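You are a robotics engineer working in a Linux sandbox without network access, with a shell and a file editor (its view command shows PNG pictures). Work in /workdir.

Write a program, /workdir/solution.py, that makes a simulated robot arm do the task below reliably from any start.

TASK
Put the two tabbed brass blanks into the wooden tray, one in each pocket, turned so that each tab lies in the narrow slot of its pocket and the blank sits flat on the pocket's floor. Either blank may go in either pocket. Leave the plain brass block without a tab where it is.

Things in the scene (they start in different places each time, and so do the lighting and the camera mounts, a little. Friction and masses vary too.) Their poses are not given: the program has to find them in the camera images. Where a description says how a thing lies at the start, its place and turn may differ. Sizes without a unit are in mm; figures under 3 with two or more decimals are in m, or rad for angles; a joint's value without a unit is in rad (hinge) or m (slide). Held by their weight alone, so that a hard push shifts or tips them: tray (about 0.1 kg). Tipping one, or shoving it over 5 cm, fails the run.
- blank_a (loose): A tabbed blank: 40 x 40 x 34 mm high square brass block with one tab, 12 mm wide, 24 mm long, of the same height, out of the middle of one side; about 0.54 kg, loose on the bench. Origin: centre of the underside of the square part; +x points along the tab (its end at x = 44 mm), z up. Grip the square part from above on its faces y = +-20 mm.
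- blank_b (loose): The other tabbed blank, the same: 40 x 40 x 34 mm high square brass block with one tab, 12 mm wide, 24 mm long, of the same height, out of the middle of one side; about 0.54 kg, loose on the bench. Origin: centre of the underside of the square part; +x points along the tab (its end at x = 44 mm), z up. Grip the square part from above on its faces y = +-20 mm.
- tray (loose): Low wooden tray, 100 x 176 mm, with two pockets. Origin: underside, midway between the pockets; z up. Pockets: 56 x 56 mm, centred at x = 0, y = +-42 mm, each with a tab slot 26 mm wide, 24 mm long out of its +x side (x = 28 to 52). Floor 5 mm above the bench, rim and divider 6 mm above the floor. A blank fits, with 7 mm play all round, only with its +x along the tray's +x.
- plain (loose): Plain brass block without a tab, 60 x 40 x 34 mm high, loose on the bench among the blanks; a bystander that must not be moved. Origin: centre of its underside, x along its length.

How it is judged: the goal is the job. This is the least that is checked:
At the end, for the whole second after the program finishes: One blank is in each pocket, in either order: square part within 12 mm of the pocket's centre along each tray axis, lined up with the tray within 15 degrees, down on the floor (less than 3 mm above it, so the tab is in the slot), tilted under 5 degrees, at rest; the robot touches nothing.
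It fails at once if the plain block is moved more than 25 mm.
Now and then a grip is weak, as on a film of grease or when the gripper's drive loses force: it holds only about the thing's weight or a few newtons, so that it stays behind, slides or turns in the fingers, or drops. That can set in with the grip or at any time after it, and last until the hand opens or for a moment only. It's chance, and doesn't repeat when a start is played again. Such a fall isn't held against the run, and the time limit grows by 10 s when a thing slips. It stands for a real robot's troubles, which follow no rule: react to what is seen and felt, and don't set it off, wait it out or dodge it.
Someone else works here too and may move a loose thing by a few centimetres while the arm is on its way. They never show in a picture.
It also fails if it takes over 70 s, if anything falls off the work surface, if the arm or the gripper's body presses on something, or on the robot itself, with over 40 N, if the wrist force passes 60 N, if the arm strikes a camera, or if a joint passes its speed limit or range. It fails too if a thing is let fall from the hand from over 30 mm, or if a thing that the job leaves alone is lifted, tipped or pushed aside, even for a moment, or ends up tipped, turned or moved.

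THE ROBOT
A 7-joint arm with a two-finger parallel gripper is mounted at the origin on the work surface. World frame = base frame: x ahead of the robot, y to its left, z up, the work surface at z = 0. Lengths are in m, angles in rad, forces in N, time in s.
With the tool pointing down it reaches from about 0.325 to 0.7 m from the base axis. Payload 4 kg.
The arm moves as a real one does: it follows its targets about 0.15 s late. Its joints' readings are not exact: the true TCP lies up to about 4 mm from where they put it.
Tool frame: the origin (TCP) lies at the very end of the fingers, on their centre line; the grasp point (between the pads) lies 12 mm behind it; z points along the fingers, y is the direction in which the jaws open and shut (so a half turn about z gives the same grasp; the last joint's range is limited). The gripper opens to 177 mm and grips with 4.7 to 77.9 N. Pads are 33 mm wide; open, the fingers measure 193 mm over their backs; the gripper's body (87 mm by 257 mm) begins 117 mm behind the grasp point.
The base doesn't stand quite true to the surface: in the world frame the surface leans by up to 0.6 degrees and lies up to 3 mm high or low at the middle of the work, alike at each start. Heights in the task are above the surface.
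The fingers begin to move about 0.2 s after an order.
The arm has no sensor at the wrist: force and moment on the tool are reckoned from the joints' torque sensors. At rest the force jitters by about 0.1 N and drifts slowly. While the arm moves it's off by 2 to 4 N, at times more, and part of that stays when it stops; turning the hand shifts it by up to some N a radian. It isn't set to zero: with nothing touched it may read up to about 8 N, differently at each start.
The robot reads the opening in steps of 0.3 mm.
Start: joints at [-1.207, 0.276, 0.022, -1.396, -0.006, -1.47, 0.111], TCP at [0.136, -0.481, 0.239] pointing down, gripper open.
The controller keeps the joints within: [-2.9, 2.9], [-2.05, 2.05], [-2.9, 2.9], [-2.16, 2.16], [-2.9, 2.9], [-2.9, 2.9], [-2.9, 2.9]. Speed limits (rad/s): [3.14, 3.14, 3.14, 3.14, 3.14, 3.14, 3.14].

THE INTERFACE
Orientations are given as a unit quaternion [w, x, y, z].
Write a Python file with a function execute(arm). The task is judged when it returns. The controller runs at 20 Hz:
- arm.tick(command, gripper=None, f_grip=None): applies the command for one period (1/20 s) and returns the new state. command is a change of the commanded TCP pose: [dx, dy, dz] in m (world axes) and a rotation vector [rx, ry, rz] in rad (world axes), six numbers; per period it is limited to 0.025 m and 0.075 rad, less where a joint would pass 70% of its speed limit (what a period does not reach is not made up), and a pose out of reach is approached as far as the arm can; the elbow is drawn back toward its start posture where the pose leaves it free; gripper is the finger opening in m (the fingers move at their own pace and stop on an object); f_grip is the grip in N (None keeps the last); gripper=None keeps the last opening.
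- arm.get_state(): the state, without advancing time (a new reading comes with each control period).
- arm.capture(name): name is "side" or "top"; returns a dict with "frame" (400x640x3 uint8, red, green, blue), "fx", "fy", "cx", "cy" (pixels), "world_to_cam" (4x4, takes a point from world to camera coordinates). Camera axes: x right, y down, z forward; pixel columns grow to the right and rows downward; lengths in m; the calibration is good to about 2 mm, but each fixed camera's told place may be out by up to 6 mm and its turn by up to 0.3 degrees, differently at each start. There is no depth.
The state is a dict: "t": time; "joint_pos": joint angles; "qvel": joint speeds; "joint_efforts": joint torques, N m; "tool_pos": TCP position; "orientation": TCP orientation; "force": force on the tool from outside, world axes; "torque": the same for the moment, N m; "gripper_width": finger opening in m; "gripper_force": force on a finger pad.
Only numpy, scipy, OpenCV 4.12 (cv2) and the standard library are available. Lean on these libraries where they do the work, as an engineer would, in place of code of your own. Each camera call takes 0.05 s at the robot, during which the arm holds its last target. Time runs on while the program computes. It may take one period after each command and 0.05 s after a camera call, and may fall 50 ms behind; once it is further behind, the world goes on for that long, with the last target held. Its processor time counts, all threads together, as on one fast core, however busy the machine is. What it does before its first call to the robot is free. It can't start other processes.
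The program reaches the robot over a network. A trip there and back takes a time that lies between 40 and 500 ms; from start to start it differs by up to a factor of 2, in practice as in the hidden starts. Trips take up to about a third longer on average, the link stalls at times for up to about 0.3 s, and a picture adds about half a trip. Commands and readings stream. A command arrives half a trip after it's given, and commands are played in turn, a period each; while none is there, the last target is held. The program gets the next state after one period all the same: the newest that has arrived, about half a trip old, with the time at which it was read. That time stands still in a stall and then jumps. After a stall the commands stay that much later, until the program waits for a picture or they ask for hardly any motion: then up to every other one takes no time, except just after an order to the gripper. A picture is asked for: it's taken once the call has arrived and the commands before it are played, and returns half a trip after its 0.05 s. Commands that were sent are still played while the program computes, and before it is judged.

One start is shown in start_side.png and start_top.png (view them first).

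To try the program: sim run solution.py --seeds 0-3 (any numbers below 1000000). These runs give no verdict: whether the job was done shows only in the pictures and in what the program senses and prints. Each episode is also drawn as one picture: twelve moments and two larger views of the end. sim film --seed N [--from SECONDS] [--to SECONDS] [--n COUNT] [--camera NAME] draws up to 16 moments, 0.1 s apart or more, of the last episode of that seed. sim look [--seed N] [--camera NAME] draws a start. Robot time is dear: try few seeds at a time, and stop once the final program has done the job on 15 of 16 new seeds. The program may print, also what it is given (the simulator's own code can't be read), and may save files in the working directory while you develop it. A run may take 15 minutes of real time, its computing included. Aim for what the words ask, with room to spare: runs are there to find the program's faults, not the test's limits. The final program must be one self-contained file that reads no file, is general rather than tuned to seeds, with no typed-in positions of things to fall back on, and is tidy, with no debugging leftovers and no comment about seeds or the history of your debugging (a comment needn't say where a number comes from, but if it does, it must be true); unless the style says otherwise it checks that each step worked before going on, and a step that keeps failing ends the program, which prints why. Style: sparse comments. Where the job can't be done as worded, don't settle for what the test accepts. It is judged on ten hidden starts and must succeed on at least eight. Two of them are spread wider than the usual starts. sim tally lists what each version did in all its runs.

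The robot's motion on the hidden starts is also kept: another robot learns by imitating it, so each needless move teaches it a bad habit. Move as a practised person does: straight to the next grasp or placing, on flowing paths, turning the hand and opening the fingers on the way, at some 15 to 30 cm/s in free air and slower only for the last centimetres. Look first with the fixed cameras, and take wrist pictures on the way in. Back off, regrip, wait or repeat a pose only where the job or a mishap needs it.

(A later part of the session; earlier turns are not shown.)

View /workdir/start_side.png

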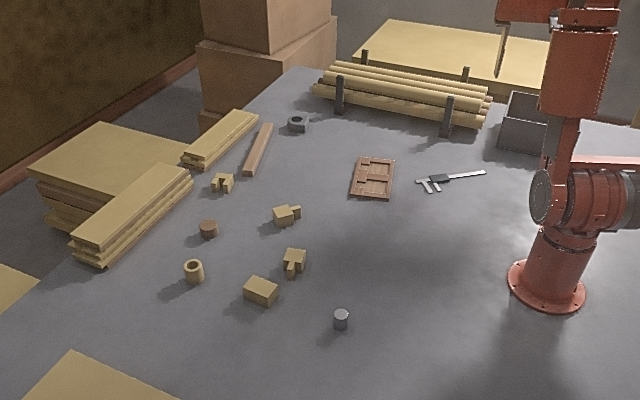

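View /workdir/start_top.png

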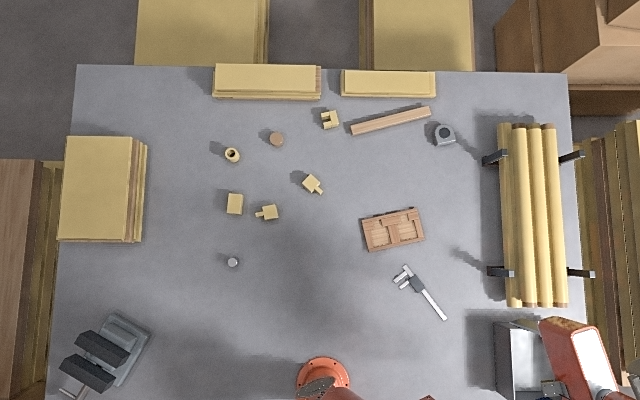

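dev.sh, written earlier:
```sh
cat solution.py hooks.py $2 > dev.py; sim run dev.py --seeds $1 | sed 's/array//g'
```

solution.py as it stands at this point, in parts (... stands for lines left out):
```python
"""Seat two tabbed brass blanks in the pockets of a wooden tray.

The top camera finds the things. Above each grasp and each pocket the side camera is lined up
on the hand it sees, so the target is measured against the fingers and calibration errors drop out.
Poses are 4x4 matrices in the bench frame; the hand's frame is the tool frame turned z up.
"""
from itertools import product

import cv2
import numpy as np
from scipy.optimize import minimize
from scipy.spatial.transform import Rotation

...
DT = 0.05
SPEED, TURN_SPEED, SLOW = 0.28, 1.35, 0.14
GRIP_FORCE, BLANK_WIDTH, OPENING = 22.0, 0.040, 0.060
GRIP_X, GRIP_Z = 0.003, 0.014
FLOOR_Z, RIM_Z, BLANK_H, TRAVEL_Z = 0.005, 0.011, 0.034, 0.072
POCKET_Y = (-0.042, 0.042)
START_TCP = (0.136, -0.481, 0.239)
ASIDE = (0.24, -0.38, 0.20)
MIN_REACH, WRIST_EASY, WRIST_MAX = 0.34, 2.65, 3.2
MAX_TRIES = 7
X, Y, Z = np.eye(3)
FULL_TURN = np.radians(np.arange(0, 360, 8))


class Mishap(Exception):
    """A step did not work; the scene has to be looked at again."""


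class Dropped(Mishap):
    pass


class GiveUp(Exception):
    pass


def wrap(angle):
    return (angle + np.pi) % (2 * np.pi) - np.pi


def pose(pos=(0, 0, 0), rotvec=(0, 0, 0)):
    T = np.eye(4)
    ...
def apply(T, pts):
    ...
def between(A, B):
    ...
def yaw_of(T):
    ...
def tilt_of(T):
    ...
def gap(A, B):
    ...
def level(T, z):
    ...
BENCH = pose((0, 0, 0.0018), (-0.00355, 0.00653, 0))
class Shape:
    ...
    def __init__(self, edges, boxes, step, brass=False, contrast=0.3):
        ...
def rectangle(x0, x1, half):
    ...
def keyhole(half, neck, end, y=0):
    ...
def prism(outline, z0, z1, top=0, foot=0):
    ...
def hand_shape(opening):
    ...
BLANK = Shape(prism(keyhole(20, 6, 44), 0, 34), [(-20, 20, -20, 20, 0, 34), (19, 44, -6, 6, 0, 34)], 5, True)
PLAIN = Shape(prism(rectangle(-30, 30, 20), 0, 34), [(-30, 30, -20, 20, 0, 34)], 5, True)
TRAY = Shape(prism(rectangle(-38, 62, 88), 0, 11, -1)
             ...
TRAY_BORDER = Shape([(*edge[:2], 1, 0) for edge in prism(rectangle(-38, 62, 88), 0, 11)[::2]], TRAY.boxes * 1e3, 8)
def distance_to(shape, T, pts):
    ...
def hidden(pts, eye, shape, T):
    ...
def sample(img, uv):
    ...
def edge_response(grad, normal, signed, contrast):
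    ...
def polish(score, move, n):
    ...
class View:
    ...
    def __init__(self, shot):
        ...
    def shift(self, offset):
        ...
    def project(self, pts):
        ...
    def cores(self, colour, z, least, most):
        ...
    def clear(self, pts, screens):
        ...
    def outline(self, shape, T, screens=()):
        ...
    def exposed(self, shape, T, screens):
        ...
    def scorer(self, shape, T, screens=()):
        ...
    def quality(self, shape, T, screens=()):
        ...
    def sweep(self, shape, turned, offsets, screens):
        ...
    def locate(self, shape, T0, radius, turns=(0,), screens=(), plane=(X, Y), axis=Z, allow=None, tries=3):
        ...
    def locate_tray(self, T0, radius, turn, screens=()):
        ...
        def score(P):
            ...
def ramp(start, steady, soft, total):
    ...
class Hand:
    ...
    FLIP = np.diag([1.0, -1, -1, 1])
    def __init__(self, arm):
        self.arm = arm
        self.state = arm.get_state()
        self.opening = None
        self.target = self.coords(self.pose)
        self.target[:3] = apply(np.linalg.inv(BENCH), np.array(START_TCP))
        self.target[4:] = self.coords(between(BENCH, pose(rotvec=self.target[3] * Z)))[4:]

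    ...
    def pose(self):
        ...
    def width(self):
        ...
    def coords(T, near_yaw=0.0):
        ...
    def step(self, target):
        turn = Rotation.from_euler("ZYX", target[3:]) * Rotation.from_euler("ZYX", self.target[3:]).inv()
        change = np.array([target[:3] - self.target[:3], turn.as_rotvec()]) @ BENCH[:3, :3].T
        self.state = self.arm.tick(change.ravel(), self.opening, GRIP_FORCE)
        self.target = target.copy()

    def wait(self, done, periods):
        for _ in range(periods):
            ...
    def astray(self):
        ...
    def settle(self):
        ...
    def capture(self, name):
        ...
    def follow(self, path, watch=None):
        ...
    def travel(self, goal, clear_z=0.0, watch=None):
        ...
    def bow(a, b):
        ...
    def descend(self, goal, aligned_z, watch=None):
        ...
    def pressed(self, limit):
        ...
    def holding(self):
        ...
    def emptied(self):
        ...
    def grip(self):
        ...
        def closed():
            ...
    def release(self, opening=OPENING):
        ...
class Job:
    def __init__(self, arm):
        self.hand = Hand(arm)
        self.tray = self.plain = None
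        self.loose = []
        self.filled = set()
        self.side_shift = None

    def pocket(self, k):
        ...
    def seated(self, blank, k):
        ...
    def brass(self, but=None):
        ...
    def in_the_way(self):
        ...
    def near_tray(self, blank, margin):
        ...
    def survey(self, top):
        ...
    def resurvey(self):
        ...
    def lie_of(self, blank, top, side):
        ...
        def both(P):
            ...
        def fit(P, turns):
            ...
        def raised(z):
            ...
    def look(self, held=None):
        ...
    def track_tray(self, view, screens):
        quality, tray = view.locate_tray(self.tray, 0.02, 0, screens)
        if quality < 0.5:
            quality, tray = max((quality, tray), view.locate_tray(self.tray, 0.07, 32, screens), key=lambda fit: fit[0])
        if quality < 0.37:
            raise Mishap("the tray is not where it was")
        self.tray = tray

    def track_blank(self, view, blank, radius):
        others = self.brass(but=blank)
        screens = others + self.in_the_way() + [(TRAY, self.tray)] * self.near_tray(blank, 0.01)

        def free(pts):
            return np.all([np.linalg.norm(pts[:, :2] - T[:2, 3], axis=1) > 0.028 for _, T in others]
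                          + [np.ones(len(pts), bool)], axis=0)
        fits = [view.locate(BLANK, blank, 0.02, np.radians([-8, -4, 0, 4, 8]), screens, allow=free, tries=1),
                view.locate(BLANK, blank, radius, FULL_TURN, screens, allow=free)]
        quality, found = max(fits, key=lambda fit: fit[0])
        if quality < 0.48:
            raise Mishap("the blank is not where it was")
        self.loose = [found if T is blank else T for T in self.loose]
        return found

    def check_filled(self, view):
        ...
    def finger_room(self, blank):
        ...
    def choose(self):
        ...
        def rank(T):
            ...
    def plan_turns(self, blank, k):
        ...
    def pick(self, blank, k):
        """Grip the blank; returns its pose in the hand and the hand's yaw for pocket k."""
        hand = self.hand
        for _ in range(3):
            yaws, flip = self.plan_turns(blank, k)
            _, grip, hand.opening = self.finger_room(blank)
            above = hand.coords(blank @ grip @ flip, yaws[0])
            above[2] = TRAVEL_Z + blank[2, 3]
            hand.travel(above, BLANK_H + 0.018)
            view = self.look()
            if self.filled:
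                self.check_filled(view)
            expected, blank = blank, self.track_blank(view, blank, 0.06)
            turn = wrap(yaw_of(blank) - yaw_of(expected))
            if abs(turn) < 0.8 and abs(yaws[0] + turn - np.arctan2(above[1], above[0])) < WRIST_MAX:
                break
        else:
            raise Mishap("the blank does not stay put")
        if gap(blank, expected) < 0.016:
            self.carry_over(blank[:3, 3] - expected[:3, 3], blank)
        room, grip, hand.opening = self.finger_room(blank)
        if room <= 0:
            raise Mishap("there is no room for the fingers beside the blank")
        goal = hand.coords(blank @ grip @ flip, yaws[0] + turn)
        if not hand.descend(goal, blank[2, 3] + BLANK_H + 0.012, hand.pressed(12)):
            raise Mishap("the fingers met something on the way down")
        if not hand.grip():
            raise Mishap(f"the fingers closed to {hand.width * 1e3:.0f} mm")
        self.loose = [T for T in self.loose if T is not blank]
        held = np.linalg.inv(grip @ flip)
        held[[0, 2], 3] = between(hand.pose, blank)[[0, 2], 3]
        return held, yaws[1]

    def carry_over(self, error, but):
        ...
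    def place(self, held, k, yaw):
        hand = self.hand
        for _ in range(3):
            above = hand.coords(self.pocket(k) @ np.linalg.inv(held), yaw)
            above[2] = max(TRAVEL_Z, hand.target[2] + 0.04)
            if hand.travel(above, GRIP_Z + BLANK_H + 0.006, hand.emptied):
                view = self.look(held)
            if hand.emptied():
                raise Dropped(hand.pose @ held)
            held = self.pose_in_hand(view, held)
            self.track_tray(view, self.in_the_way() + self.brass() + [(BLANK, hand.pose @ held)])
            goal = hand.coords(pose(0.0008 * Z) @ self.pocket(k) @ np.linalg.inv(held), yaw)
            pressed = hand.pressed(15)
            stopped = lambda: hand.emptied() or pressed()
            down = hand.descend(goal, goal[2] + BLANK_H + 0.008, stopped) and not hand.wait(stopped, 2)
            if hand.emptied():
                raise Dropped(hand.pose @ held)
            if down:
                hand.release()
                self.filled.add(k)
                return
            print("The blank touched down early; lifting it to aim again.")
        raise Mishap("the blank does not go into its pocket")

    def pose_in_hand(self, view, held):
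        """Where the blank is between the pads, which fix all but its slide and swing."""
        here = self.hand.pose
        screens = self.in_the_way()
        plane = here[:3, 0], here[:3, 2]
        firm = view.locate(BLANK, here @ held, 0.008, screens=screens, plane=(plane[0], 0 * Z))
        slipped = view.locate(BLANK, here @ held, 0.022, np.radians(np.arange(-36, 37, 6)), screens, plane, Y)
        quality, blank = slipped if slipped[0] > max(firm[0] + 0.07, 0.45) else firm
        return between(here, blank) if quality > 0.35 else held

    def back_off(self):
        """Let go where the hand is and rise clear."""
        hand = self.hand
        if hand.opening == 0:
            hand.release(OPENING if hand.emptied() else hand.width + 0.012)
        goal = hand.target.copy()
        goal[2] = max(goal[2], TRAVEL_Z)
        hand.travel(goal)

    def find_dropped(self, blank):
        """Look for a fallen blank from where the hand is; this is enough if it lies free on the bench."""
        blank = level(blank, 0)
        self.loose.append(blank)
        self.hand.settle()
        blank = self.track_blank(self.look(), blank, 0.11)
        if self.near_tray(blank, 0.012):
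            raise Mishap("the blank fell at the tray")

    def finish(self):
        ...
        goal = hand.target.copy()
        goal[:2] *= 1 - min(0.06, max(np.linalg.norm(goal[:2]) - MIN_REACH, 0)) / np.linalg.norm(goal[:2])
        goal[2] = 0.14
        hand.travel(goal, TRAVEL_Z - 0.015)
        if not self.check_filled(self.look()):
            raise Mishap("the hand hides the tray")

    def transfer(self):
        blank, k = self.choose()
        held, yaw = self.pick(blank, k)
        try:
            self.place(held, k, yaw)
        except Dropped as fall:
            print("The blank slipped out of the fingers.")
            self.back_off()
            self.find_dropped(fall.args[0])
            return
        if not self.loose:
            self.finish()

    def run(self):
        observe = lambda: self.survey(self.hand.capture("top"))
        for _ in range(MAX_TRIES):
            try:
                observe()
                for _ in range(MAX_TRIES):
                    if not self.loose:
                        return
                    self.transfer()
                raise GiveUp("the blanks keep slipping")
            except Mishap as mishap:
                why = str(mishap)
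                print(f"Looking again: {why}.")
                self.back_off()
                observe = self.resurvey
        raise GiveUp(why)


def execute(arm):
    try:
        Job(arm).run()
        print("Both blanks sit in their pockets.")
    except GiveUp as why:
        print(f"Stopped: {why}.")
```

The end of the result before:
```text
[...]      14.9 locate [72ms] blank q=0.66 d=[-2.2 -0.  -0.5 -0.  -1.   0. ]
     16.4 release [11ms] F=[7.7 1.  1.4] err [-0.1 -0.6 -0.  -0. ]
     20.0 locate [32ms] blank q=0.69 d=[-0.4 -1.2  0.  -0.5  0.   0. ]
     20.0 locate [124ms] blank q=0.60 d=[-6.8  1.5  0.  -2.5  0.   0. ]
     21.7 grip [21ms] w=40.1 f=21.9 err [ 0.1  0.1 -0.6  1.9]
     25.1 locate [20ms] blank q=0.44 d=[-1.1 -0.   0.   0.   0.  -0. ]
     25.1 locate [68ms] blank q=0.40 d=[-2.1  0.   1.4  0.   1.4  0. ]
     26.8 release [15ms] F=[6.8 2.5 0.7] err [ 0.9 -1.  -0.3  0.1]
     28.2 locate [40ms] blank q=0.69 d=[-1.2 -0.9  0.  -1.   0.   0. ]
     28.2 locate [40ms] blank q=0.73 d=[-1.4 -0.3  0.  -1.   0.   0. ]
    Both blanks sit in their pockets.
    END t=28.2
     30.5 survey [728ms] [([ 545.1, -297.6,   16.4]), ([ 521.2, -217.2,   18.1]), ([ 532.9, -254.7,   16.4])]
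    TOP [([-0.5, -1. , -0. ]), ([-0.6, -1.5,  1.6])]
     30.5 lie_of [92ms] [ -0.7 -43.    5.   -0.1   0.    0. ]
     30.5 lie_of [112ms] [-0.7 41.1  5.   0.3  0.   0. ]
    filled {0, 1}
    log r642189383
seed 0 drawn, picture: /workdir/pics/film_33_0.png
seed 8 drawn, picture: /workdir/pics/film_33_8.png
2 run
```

```bash
cd /workdir; python3 - <<'E'
s=open('solution.py').read()
def rep(a,b):
    global s
    assert s.count(a)==1,a
    s=s.replace(a,b)
a=s.index('        plane = here[:3, 0]');b=s.index('    def back_off')
s=s[:a]+'''        start, plane = here @ held, (here[:3, 0], here[:3, 2])
        quality, blank = view.locate(BLANK, start, 0.008, screens=screens, plane=(plane[0], 0 * Z))
        slid = view.locate(BLANK, start, 0.022, screens=screens, plane=plane)
        if slid[0] > max(quality + 0.07, 0.45) and abs(slid[1][2, 3] - start[2, 3]) > 0.004:
            quality, blank = slid
        swung = view.locate(BLANK, start, 0.022, np.radians(np.arange(-36, 37, 6)), screens, plane, Y)
        if swung[0] > max(quality + 0.07, 0.45) and tilt_of(between(start, swung[1])) > np.radians(9):
            quality, blank = swung
        return between(here, blank) if quality > 0.35 else held

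'''+s[b:]
s=s.replace('raise Dropped(hand.pose @ held)','raise Dropped(hand.last_held_at @ held)')
rep('''        self.target = target.copy()
''','''        self.target = target.copy()
        if self.holding():
            self.last_held_at = self.pose
''')
rep('        self.opening = None\n','        self.opening = self.last_held_at = None\n')
open('solution.py','w').write(s)
E
(echo DIST=0.10; cat inj_drop.py) > i1.py; sh dev.sh 9,10 i1.py | grep -v 'hand q\|look \|locate_tray'; (echo DIST=0.16; cat inj_drop.py) > i1.py; sh dev.sh 11,12 i1.py | grep -v 'hand q\|look \|locate_tray'
```

```text
seed 9: ran (22.05 s, 2.15 s of it while the program computed)
  peaks (forces smoothed over 0.04 s; joint_speed as a share of its limit): {'wrist_N': 7.01, 'joint_speed': 0.32}; upsets: ['blank_a was moved 22 mm at 2.8 s']
  printed:
      0.1 survey [972ms] [([485.7,  49.3,  69.5]), ([680. , 130.8,  92.2]), ([ 496.8, -166.6,   15.4])]
      4.0 locate [32ms] blank q=0.33 d=[-10.9  23.    0.   10.1   0.    0. ]
      4.0 locate [116ms] blank q=0.61 d=[-20.6  21.9   0.    0.7   0.    0. ]
      5.7 grip [16ms] w=39.8 f=22.0 err [-1.8 -0.7 -1.2  0.7]
    INJECTED drop 6.9833
    The blank slipped out of the fingers.
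      8.2 release [19ms] F=[-5.1 -2.3 -1.8] err [ 0.7 -0.3 -1.  -0.4]
      9.0 locate [32ms] blank q=0.44 d=[-17.6  -7.9   0.  -11.8   0.    0. ]
      9.0 locate [168ms] blank q=0.48 d=[ 16.1 -41.    0.  174.8   0.    0. ]
    Looking again: the blank is not where it was.
    Looking again: two blanks lying flat are not to be seen.
    Looking again: two blanks lying flat are not to be seen.
    Looking again: two blanks lying flat are not to be seen.
    Looking again: two blanks lying flat are not to be seen.
    Looking again: two blanks lying flat are not to be seen.
    Looking again: two blanks lying flat are not to be seen.
    Stopped: two blanks lying flat are not to be seen.
    END t=19.7
    Traceback (most recent call last):
      File "/workdir/dev.py", line 864, in execute
        try: _ex(Spy(arm)); truth()
                            ~~~~~^^
      File "/workdir/dev.py", line 861, in truth
        j.resurvey();print('filled',j.filled)
        ~~~~~~~~~~^^
      File "/workdir/dev.py", line 542, in resurvey
        self.survey(top)
        ~~~~~~~~~~~^^^^^
      File "/workdir/dev.py", line 859, in s2
        sv(self,top);print('TOP',[(ps(between(self.tray,T))-(0,np.sign(between(self.tray,T)[1,3])*42,0,0,0,0))[[0,1,3]] for T in [pose((T[:3,3]+34e-3*Z-top.eye)*.005/(.034-top.eye[2]))@T for T in self.loose]])
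        ~~^^^^^^^^^^
      File "/workdir/dev.py", line 835, in g
        t=time.process_time(); r=f(self,*a,**k); m=show(self,a,r)
                                 ~^^^^^^^^^^^^^
      File "/workdir/dev.py", line 534, in survey
        raise Mishap("two blanks lying flat are not to be seen")
    program.Mishap: two blanks lying flat are not to be seen
    
    log r729389419
seed 10: ran (42.34 s, 1.52 s of it while the program computed)
  peaks (forces smoothed over 0.04 s; joint_speed as a share of its limit): {'wrist_N': 9.45, 'joint_speed': 0.47}
  printed:
      0.1 survey [832ms] [([ 514. ,   68. , -100.4]), ([606.3, 269.6, 159.6]), ([ 683.4, -158.6,  -20.2])]
      4.0 locate [120ms] blank q=0.59 d=[-3.9 -4.   0.   1.2  0.   0. ]
      5.7 grip [22ms] w=40.1 f=21.9 err [-0.7 -0.3 -1.5  0.6]
    The blank slipped out of the fingers.
      7.3 release [18ms] F=[1.3 3.7 2.2] err [ 0.6  1.8 -0.1  5.5]
      8.3 locate [112ms] blank q=0.60 d=[-0.1 -0.7  0.   0.8  0.   0. ]
      9.2 locate [156ms] blank q=0.59 d=[-0.9 -0.2  0.   0.5  0.   0. ]
     10.6 grip [14ms] w=39.8 f=22.0 err [ 0.4 -0.1 -0.4 -2. ]
    INJECTED drop 12.125
    The blank slipped out of the fingers.
     13.6 release [23ms] F=[1.3 2.3 2.5] err [ 0.2  0.8 -0.3  2.8]
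     14.6 locate [28ms] blank q=0.44 d=[ 2.6 10.2  0.   5.6  0.   0. ]
     14.6 locate [148ms] blank q=0.44 d=[ 2.6 10.2  0.   5.6  0.   0. ]
    Looking again: the blank is not where it was.
     17.9 survey [775ms] [([ 624.4, -128.2,  -41.3]), ([606.1, 269.5, 159.7]), ([ 684.9, -159.1,  -20.2])]
     17.9 lie_of [472ms] [-61.8   5.3   8.7 -20.6 -13.4   0.3]
     17.9 lie_of [0ms] [-225.   373.2    0.  -179.7    0.     0. ]
     21.1 locate [108ms] blank q=0.63 d=[-2.3  1.4  0.5 -0.4  0.   0. ]
     22.6 grip [16ms] w=40.3 f=21.8 err [-0.7 -0.6 -0.6  2.3]
     24.0 locate [20ms] blank q=0.40 d=[ 2.2  0.   0.   0.   0.  -0. ]
     24.0 locate [20ms] blank q=0.52 d=[ 4.7  0.  -4.2  0.   0.  -0. ]
     24.0 locate [52ms] blank q=0.52 d=[ 4.9  0.  -4.3 -0.  -0.1  0. ]
     25.6 release [15ms] F=[1.7 1.1 0.9] err [ 2.2 -0.6  1.5 -4.7]
     29.5 locate [168ms] blank q=0.57 d=[-0.   5.4  0.   2.2  0.   0. ]
     31.0 grip [18ms] w=39.8 f=22.0 err [-1.5 -0.4 -1.4 -0.7]
     34.9 locate [16ms] blank q=0.52 d=[-2.9 -0.  -0.   0.   0.  -0. ]
     34.9 locate [12ms] blank q=0.50 d=[ 2.7  0.  -1.1  0.   0.  -0. ]
     34.9 locate [64ms] blank q=0.52 d=[ 2.2  0.  -1.6 -0.   1.6 -0. ]
     36.4 release [12ms] F=[0.7 2.2 4.2] err [ 0.7 -0.6 -2.2  2.8]
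     37.6 locate [56ms] blank q=0.57 d=[-1.7  1.2  0.  -0.7  0.   0. ]
     37.6 locate [36ms] blank q=0.62 d=[0.8 2.3 0.  0.3 0.  0. ]
    Both blanks sit in their pockets.
    END t=37.6
     40.7 survey [668ms] [([ 703. , -116.7,  -21.4]), ([ 669.5, -195. ,  -23.8]), ([ 685.3, -157.3,  -22.1])]
    TOP [([-0.2,  2.4,  0.7]), ([-1.8,  1.6, -1.7])]
     40.7 lie_of [92ms] [ 0.7 44.5  5.  -0.1  0.   0. ]
     40.7 lie_of [104ms] [ -2.5 -40.4   5.   -2.6   0.    0. ]
    filled {0, 1}
    log r785489345
seed 9 drawn, picture: /workdir/pics/film_35_9.png
seed 10 drawn, picture: /workdir/pics/film_35_10.png
2 run
seed 11: ran (34.35 s, 1.67 s of it while the program computed)
  peaks (forces smoothed over 0.04 s; joint_speed as a share of its limit): {'wrist_N': 7.33, 'joint_speed': 0.21}
  printed:
      0.1 survey [1604ms] [([452.1,  60.8,  70. ]), ([630.1, 230.8, -24.1]), ([ 379.1, -281.5,  -26.7])]
      4.2 locate [116ms] blank q=0.58 d=[ 5.1 -1.9  0.   0.6  0.   0. ]
      5.7 grip [19ms] w=39.8 f=22.0 err [-1.8  1.6 -1.1  4.8]
    INJECTED drop 7.25
    The blank slipped out of the fingers.
      8.4 release [20ms] F=[ 0.2  0.7 -1. ] err [ 0.4 -0.5 -0.6 -1.7]
      9.2 locate [32ms] blank q=0.23 d=[17.2 10.2  0.  -3.3  0.   0. ]
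      9.2 locate [168ms] blank q=0.65 d=[14.9 54.8  0.   9.4  0.   0. ]
    Looking again: the blank fell at the tray.
     11.4 survey [919ms] [([ 396.2, -166.2,    6.9]), ([629. , 228.8, -24.5]), ([ 380.5, -287.1,  -27.8])]
     11.4 lie_of [0ms] [-42.5 114.3   0.   34.7   0.    0. ]
     11.4 lie_of [0ms] [-20.8 572.3   0.    3.3   0.    0. ]
     13.9 locate [140ms] blank q=0.67 d=[-1.7 -2.8  0.   1.   0.   0. ]
     15.4 grip [19ms] w=40.9 f=21.3 err [-0.7  0.  -0.5 -1.1]
     17.6 locate [12ms] blank q=0.62 d=[ 2.2 -0.   0.   0.   0.  -0. ]
     17.6 locate [16ms] blank q=0.70 d=[ 2.2 -0.  -0.9  0.   0.  -0. ]
     17.6 locate [40ms] blank q=0.70 d=[ 1.8 -0.  -0.7  0.   0.6 -0. ]
     19.2 release [21ms] F=[ 0.6  2.6 -0.9] err [ 0.3 -0.7 -0.6  0. ]
     22.9 locate [60ms] blank q=0.60 d=[-3.5  2.2  0.  -3.1  0.   0. ]
     22.9 locate [152ms] blank q=0.58 d=[2.  1.4 0.  0.5 0.  0. ]
     24.4 grip [17ms] w=39.8 f=22.0 err [-0.2 -0.  -0.4  0.9]
     27.8 locate [20ms] blank q=0.54 d=[-1.5  0.   0.  -0.   0.  -0. ]
     27.8 locate [24ms] blank q=0.54 d=[-2.   0.   0.1 -0.   0.  -0. ]
     27.8 locate [76ms] blank q=0.57 d=[-3.8  0.  -0.2 -0.   4.3  0. ]
     29.4 release [18ms] F=[-1.7 -0.2  0.1] err [-0.2  0.1 -0.4 -0.5]
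     30.7 locate [52ms] blank q=0.60 d=[-1.8  2.1  0.  -3.9  0.   0. ]
     30.7 locate [40ms] blank q=0.64 d=[-1.   0.7  0.   3.1  0.   0. ]
    Both blanks sit in their pockets.
    END t=30.7
     32.6 survey [1096ms] [([ 398.4, -247.4,  -28.9]), ([ 358.9, -323.4,  -29. ]), ([ 380.6, -286.9,  -28.1])]
    TOP [([-3.5,  2.3, -0.8]), ([-2.5,  1. , -0.9])]
     32.6 lie_of [128ms] [-3.4 43.7  5.  -1.4  0.   0. ]
     32.6 lie_of [116ms] [ -4.1 -41.2   5.   -2.6   0.    0. ]
    filled {0, 1}
    log r890222452
seed 12: ran (41.46 s, 1.23 s of it while the program computed)
  peaks (forces smoothed over 0.04 s; joint_speed as a share of its limit): {'wrist_N': 8.71, 'joint_speed': 0.41}
  printed:
      0.1 survey [768ms] [([561.1,  12.7, 160.2]), ([471.4, 204.5, -61.2]), ([ 479. , -108.2,  -18.7])]
      4.7 locate [104ms] blank q=0.58 d=[ 3.4  2.3  0.  -1.8  0.   0. ]
      6.1 grip [16ms] w=40.1 f=22.0 err [-1.3  0.2 -1.4 -0.9]
    INJECTED drop 6.7583
    The blank slipped out of the fingers.
      8.0 release [21ms] F=[ 4.4  2.8 -0.2] err [ 0.  -0.2 -0.  -1.5]
      8.9 locate [28ms] blank q=0.09 d=[12.1  2.2  0.  12.3  0.   0. ]
      8.9 locate [175ms] blank q=0.45 d=[ -1.7 -38.7   0.    8.    0.    0. ]
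    Looking again: the blank is not where it was.
     12.2 survey [806ms] [([579. ,  31.5, 152.4]), ([471.4, 204.5, -61.2]), ([ 479.5, -108.5,  -18.3])]
     12.2 lie_of [0ms] [ 50.9 164.1   0.  170.6   0.    0. ]
     12.2 lie_of [0ms] [-105.4  294.9    0.   -43.     0.     0. ]
     15.6 locate [120ms] blank q=0.55 d=[ 7.   1.4  0.  -0.6  0.   0. ]
     17.3 grip [19ms] w=39.8 f=22.0 err [-0.1 -1.  -1.1 -4.1]
     20.9 locate [20ms] blank q=0.60 d=[-5.8  0.  -0.  -0.   0.  -0. ]
     20.9 locate [24ms] blank q=0.61 d=[-5.7 -0.  -0.4 -0.   0.  -0. ]
     20.9 locate [52ms] blank q=0.61 d=[-4.8  0.  -0.3 -0.  -1.3 -0. ]
     22.5 release [20ms] F=[ 1.9  2.  -0.8] err [-0.  -0.6 -1.3  0.8]
     25.3 locate [116ms] blank q=0.67 d=[ 2.9  0.6  0.  -0.7  0.   0. ]
     26.8 grip [24ms] w=39.8 f=22.0 err [ 0.1  0.1 -0.9  1.8]
    The blank slipped out of the fingers.
     28.1 release [19ms] F=[ 0.8  2.5 -0.9] err [-0.5 -0.5 -0.4  0.7]
     29.0 locate [284ms] blank q=0.62 d=[-0.7 -0.3  0.  -1.3  0.   0. ]
     30.0 locate [124ms] blank q=0.66 d=[-0.6  0.9  0.  -0.   0.   0. ]
     31.5 grip [23ms] w=40.1 f=21.8 err [-0.3  0.2 -0.5  0.6]
     34.1 locate [8ms] blank q=0.57 d=[ 1.8  0.   0.  -0.   0.   0. ]
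     34.1 locate [16ms] blank q=0.64 d=[-0.1  0.  -3.4 -0.   0.   0. ]
     34.1 locate [32ms] blank q=0.64 d=[ 0.3  0.  -3.4 -0.  -0.7  0. ]
     35.7 release [13ms] F=[ 1.4  0.9 -1. ] err [ 0.8 -0.6 -0.1  0.1]
     37.1 locate [44ms] blank q=0.59 d=[-0.1  0.2  0.  -2.8  0.   0. ]
     37.1 locate [40ms] blank q=0.71 d=[-2.9  2.5  0.   3.4  0.   0. ]
    Both blanks sit in their pockets.
    END t=37.1
     39.9 survey [628ms] [([494.4, -64.2, -17.8]), ([ 469.2, -148.3,  -16.8]), ([ 480.7, -106.8,  -19.2])]
    TOP [([-1.6,  3.1,  1.4]), ([ 2.3, -0.2,  2.4])]
     39.9 lie_of [92ms] [-0.  43.   5.   1.5  0.   0. ]
     39.9 lie_of [96ms] [  0.2 -41.5   5.   -0.3   0.    0. ]
    filled {0, 1}
    log r917552951
seed 11 drawn, picture: /workdir/pics/film_37_11.png
seed 12 drawn, picture: /workdir/pics/film_37_12.png
2 run
```

```bash
cd /workdir; python3 - <<'E'
import pickle,cv2,numpy as np
from solution import *
def crop(n,i,p):
    sh=pickle.load(open(f'data/{n}.pkl','rb'))['shots'][i][1];c=View(sh).project(np.array(p))
    return cv2.resize(cv2.getRectSubPix(sh['frame'],(130,120),tuple(c))[...,::-1],None,fx=4.9,fy=4.9,interpolation=cv2.INTER_CUBIC)
a=[crop('r729389419',i,(.49,-.12,.02)) for i in(2,3,4)]
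b=[crop('r917552951',i,(.57,.02,.03)) for i in(2,4,5)]
cv2.imwrite('z.png',np.vstack([np.hstack(a),np.hstack(b)]))
E
```

View /workdir/z.png

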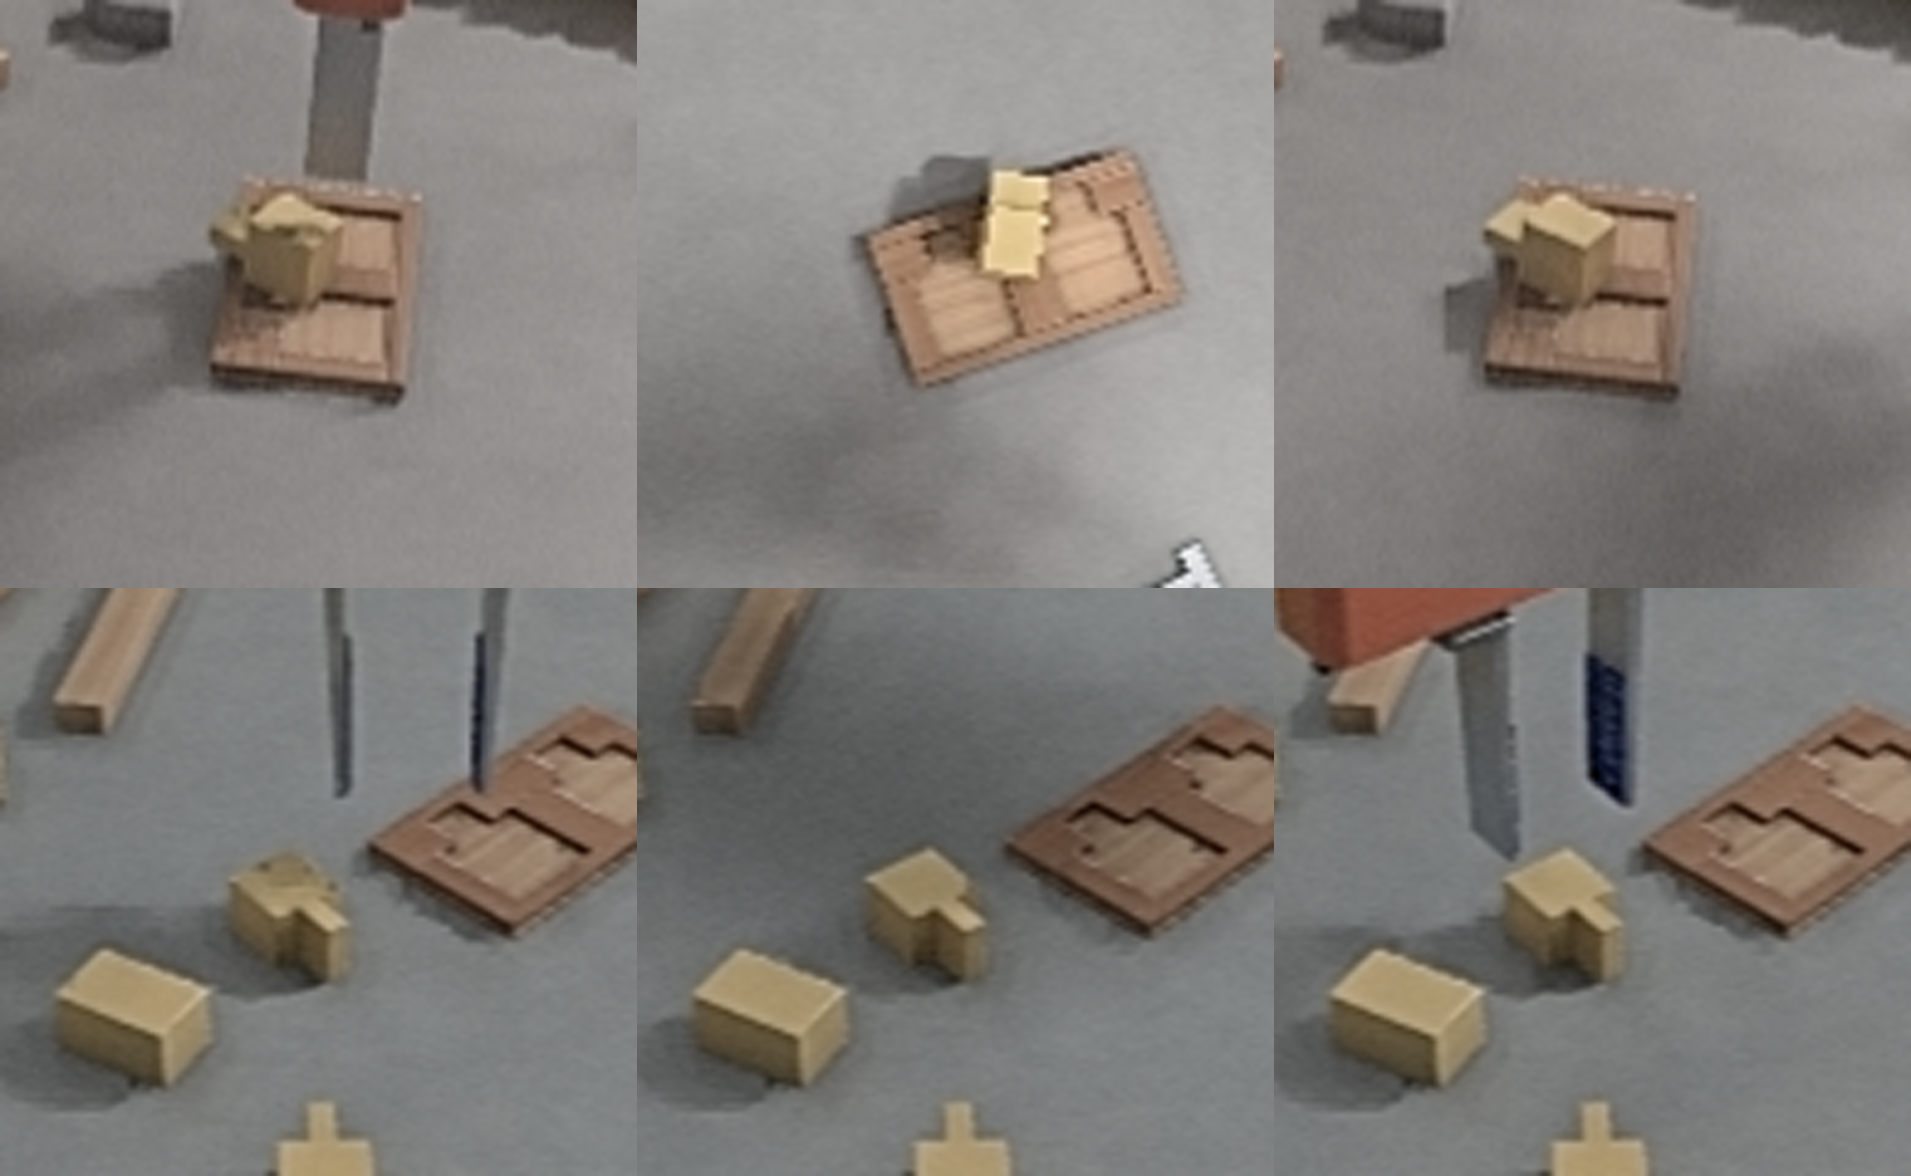

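```bash
cd /workdir; python3 - <<'E'
s=open('solution.py').read()
def rep(a,b):
    global s
    assert s.count(a)==1,a
    s=s.replace(a,b)
rep('def track_blank(self, view, blank, radius):','def track_blank(self, view, blank, radius, least):')
rep('if quality < 0.48:','if quality < least:')
rep('self.track_blank(view, blank, 0.06)','self.track_blank(view, blank, 0.06, 0.4)')
rep('blank, 0.11)','blank, 0.1, 0.52)')
a=s.index('    def transfer');b=s.index('def execute')
s=s[:a]+'''    def transfer(self):
        blank, k = self.choose()
        held, yaw = self.pick(blank, k)
        try:
            self.place(held, k, yaw)
        except Dropped:
            self.note("the blank slipped out of the fingers")
            fell_from = self.hand.last_held_at @ held
            self.back_off()
            self.find_dropped(fell_from)
        if not self.loose:
            self.finish()

    def note(self, trouble):
        self.troubles[trouble] += 1
        if self.troubles[trouble] >= MAX_REPEATS:
            raise GiveUp(f"{trouble}, {MAX_REPEATS} times")
        print(f"Trying again: {trouble}.")

    def run(self):
        while True:
            try:
                if self.tray is None:
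                    self.survey(self.hand.capture("top"))
                else:
                    self.back_off()
                    self.resurvey()
                while self.loose:
                    self.transfer()
                return
            except Mishap as mishap:
                self.note(str(mishap))


'''+s[b:]
s=s.replace('raise Dropped(hand.last_held_at @ held)','raise Dropped')
rep('''class Dropped(Mishap):
    pass


class GiveUp(Exception):
    pass
''','''class Dropped(Exception):
    """The blank has left the fingers."""


class GiveUp(Exception):
    """The job cannot go on."""
''')
rep('MAX_TRIES = 7','MAX_REPEATS = 4')
rep('from itertools','from collections import Counter\nfrom itertools')
rep('''        self.side_shift = None
''','''        self.side_shift = None
        self.troubles = Counter()
''')
rep('print("The blank touched down early; lifting it to aim again.")','self.note("the blank touched down early")')
open('solution.py','w').write(s)
E
cat > i2.py <<'E'

_fr=Job.finger_room;_pick=Job.pick;N=[0]
def fr(self,b):
    r,g,o=_fr(self,b)
    return r,(g@pose(.010*Z) if N[0]==0 else g@pose(.002*Z,Y*.35)),o
def pick(self,b,k):
    h,y=_pick(self,b,k);N[0]+=1
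    print('INJECT true held',ps(h))
    return np.linalg.inv(pose((GRIP_X,0,GRIP_Z))@pose(rotvec=Z*np.pi*(h[0,0]<0))),y
Job.finger_room=fr;Job.pick=pick
E
cat > i3.py <<'E'

_tt=Job.track_tray;N=[0]
def tt(self,v,s):
    _tt(self,v,s);N[0]+=1
    if N[0]==1: self.tray=self.tray@pose((0,.013,0));print('INJECT tray error')
Job.track_tray=tt
E
sh dev.sh 11,13 i2.py | grep -v 'hand q\|look \|locate_tray'; sh dev.sh 11 i3.py | grep -v 'hand q\|look '
```

```text
seed 11: ran (25.29 s, 1.04 s of it while the program computed)
  peaks (forces smoothed over 0.04 s; joint_speed as a share of its limit): {'wrist_N': 7.31, 'joint_speed': 0.32}
  printed:
      0.1 survey [1663ms] [([452.1,  60.8,  70. ]), ([630.1, 230.8, -24.1]), ([ 379.1, -281.5,  -26.7])]
      4.1 locate [124ms] blank q=0.59 d=[ 3.9 -1.9  0.  -0.5  0.   0. ]
      5.5 grip [19ms] w=39.8 f=22.0 err [-2.   2.5 -1.1  5.9]
    INJECT true held [ -4.7   0.  -22.9   0.    0.    0. ]
      8.3 locate [20ms] blank q=0.40 d=[-3.5 -0.   0.   0.   0.  -0. ]
      8.3 locate [16ms] blank q=0.63 d=[ 1.3  0.  -7.8  0.   0.  -0. ]
      8.3 locate [60ms] blank q=0.65 d=[ 0.8  0.  -7.6  0.   1.2 -0. ]
     10.0 release [14ms] F=[-2.3  3.4  0.9] err [ 0.8 -0.9 -1.1  1.2]
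     13.6 locate [32ms] blank q=0.61 d=[-4.  -0.2  0.   1.7  0.   0. ]
     13.6 locate [120ms] blank q=0.58 d=[1.4 0.7 0.  1.2 0.  0. ]
     15.1 grip [19ms] w=39.8 f=21.9 err [-0.2 -0.3 -0.3  1.2]
    INJECT true held [  2.6   0.  -15.7   0.  -20.1   0. ]
     18.5 locate [16ms] blank q=0.33 d=[2.2 0.  0.  0.  0.  0. ]
     18.5 locate [20ms] blank q=0.31 d=[ 4.1  0.  -0.7  0.   0.   0. ]
     18.5 locate [68ms] blank q=0.55 d=[  6.1   0.   -1.7  -0.  -16.9   0. ]
     20.4 release [17ms] F=[ 1.7 -0.6 -2.1] err [-0.2 -0.7 -0.2  0. ]
     21.6 locate [64ms] blank q=0.62 d=[-3.9 -0.9  0.   3.4  0.   0. ]
     21.6 locate [44ms] blank q=0.64 d=[-2.5 -1.6  0.   3.9  0.   0. ]
    Both blanks sit in their pockets.
    END t=21.6
     23.7 survey [816ms] [([ 357.4, -317.6,  -27.3]), ([ 396.9, -242.7,  -26.4]), ([ 379.5, -281.3,  -27. ])]
    TOP [([-3.8,  1.1, -0.3]), ([-2.6,  1.4,  0.6])]
     23.7 lie_of [76ms] [ -3.3 -40.7   5.   -1.7   0.    0. ]
     23.7 lie_of [88ms] [-3.3 43.8  5.  -1.1  0.   0. ]
    filled {0, 1}
    log r44533949
seed 13: ran (27.86 s, 0.9 s of it while the program computed)
  peaks (forces smoothed over 0.04 s; joint_speed as a share of its limit): {'wrist_N': 8.87, 'joint_speed': 0.36}; upsets: ['blank_a was moved 32 mm at 3.0 s']
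  printed:
      0.1 survey [1106ms] [([581.3, 130.4, -54.2]), ([ 552.8,  201.8, -173.8]), ([ 480.1, -150.3,  -13.5])]
      4.3 locate [28ms] blank q=0.49 d=[-3.6 -6.7  0.   0.9  0.   0. ]
      4.3 locate [128ms] blank q=0.49 d=[-3.6 -6.7  0.   0.9  0.   0. ]
      5.8 grip [16ms] w=39.8 f=22.0 err [-0.3 -0.4 -1.3  4.6]
    INJECT true held [ -3.1   0.  -22.7   0.    0.    0. ]
      8.4 locate [16ms] blank q=0.25 d=[3. 0. 0. 0. 0. 0.]
      8.4 locate [20ms] blank q=0.57 d=[  1.3   0.  -14.2   0.    0.    0. ]
      8.4 locate [56ms] blank q=0.60 d=[ -1.4   0.  -13.1   0.    3.8   0. ]
     10.1 release [16ms] F=[1.6 2.1 2.7] err [ 0.5 -0.6 -0.2  0.2]
     14.2 locate [32ms] blank q=0.65 d=[-0.5 -1.4  0.   1.8  0.   0. ]
     14.2 locate [28ms] blank q=0.28 d=[ -2.7  18.2   0.  -10.2   0.    0. ]
     14.2 locate [144ms] blank q=0.60 d=[22.1 23.6  0.   1.1  0.   0. ]
     16.1 grip [18ms] w=39.8 f=22.0 err [-1.5 -1.  -1.2 -2. ]
    INJECT true held [  0.7   0.  -15.5   0.  -20.1   0. ]
     20.2 locate [16ms] blank q=0.34 d=[1.4 0.  0.  0.  0.  0. ]
     20.2 locate [16ms] blank q=0.43 d=[-10.5  -0.   -8.7   0.    0.    0. ]
     20.2 locate [56ms] blank q=0.71 d=[  3.6   0.   -1.9  -0.  -18.9  -0. ]
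     22.2 release [23ms] F=[2.6 2.1 3.3] err [-1.2  0.2 -2.2  1.3]
     23.7 locate [36ms] blank q=0.67 d=[-0.4 -1.2  0.   2.6  0.   0. ]
     23.7 locate [40ms] blank q=0.67 d=[-1.8  0.1  0.  -0.5  0.   0. ]
    Both blanks sit in their pockets.
    END t=23.7
     26.2 survey [752ms] [([ 487.7, -108.5,  -13.7]), ([ 467.8, -189.9,  -15. ]), ([ 480.7, -148.6,  -13.2])]
    TOP [([-2.8, -0.8, -0.5]), ([-3.4, -0.2, -1.8])]
     26.2 lie_of [108ms] [-2.8 41.7  5.   0.5  0.   0. ]
     26.2 lie_of [104ms] [ -1.6 -42.2   5.    0.2   0.    0. ]
    filled {0, 1}
    log r58785807
seed 11 drawn, picture: /workdir/pics/film_39_11.png
seed 13 drawn, picture: /workdir/pics/film_39_13.png
2 run
seed 11: ran (27.44 s, 1.0 s of it while the program computed)
  peaks (forces smoothed over 0.04 s; joint_speed as a share of its limit): {'wrist_N': 34.21, 'joint_speed': 0.21}
  printed:
      0.1 survey [1600ms] [([452.1,  60.8,  70. ]), ([630.1, 230.8, -24.1]), ([ 379.1, -281.5,  -26.7])]
      4.1 locate [120ms] blank q=0.59 d=[ 3.9 -1.9  0.  -0.5  0.   0. ]
      5.6 grip [18ms] w=39.8 f=22.0 err [-1.7  1.  -1.1  3.6]
      8.5 locate [20ms] blank q=0.64 d=[ 0.6  0.   0.  -0.   0.   0. ]
      8.5 locate [20ms] blank q=0.68 d=[ 0.6  0.   1.3 -0.   0.   0. ]
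      8.5 locate [64ms] blank q=0.68 d=[ 0.7  0.   1.2 -0.  -0.2  0. ]
      8.5 locate_tray [96ms] q=0.67 d=[ 2.4  6.8 -1. ]
    INJECT tray error
    Trying again: the blank touched down early.
     10.8 locate [20ms] blank q=0.56 d=[-2.6 -0.   0.  -0.   0.   0. ]
     10.8 locate [20ms] blank q=0.62 d=[-3.1  0.   2.4 -0.   0.   0. ]
     10.8 locate [60ms] blank q=0.64 d=[-5.2  0.   2.6  0.   4.2  0. ]
     10.8 locate_tray [88ms] q=0.67 d=[ -0.8 -14.5   0.2]
     12.5 release [12ms] F=[ 0.1  1.6 -1.1] err [ 0.4 -0.8 -0.5  0.1]
     16.2 locate_tray [128ms] q=0.65 d=[ 1.6 -0.2  0.7]
     16.2 locate [48ms] blank q=0.64 d=[-0.4 -0.7  0.  -0.5  0.   0. ]
     16.2 locate [172ms] blank q=0.59 d=[3.4 0.2 0.  1.1 0.  0. ]
     17.7 grip [19ms] w=39.8 f=22.0 err [-0.4  0.  -0.4  1.3]
     21.1 locate [20ms] blank q=0.52 d=[-1.7 -0.  -0.  -0.   0.  -0. ]
     21.1 locate [24ms] blank q=0.55 d=[-0.9 -0.  -0.6 -0.   0.  -0. ]
     21.1 locate [64ms] blank q=0.52 d=[-2.9  0.  -1.6 -0.   5.7 -0. ]
     21.1 locate_tray [128ms] q=0.65 d=[-1.9  2.1  0.2]
     22.7 release [17ms] F=[ 0.9  1.6 -1. ] err [ 0.6 -0.4 -0.4 -0.3]
     24.0 locate_tray [72ms] q=0.59 d=[ 1.8 -0.4 -0.6]
     24.0 locate [36ms] blank q=0.61 d=[-0.8 -1.3  0.  -0.5  0.   0. ]
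     24.0 locate [24ms] blank q=0.64 d=[-2.  -1.3  0.   2.8  0.   0. ]
    Both blanks sit in their pockets.
    END t=24.0
     25.9 survey [699ms] [([ 359.1, -321.3,  -26.5]), ([ 395.4, -246. ,  -22.4]), ([ 379.2, -281.7,  -26.8])]
    TOP [([-0.7, -1. ,  0.3]), ([-2.1, -1.7,  4.4])]
     25.9 locate_tray [68ms] q=0.58 d=[ 3.2  7.  -0.3]
     25.9 lie_of [80ms] [ -0.7 -43.4   5.    0.2   0.    0. ]
     25.9 lie_of [76ms] [-2.1 40.4  5.   4.3  0.   0. ]
    filled {0, 1}
    log r143764936
seed 11 drawn, picture: /workdir/pics/film_40_11.png
1 run
```

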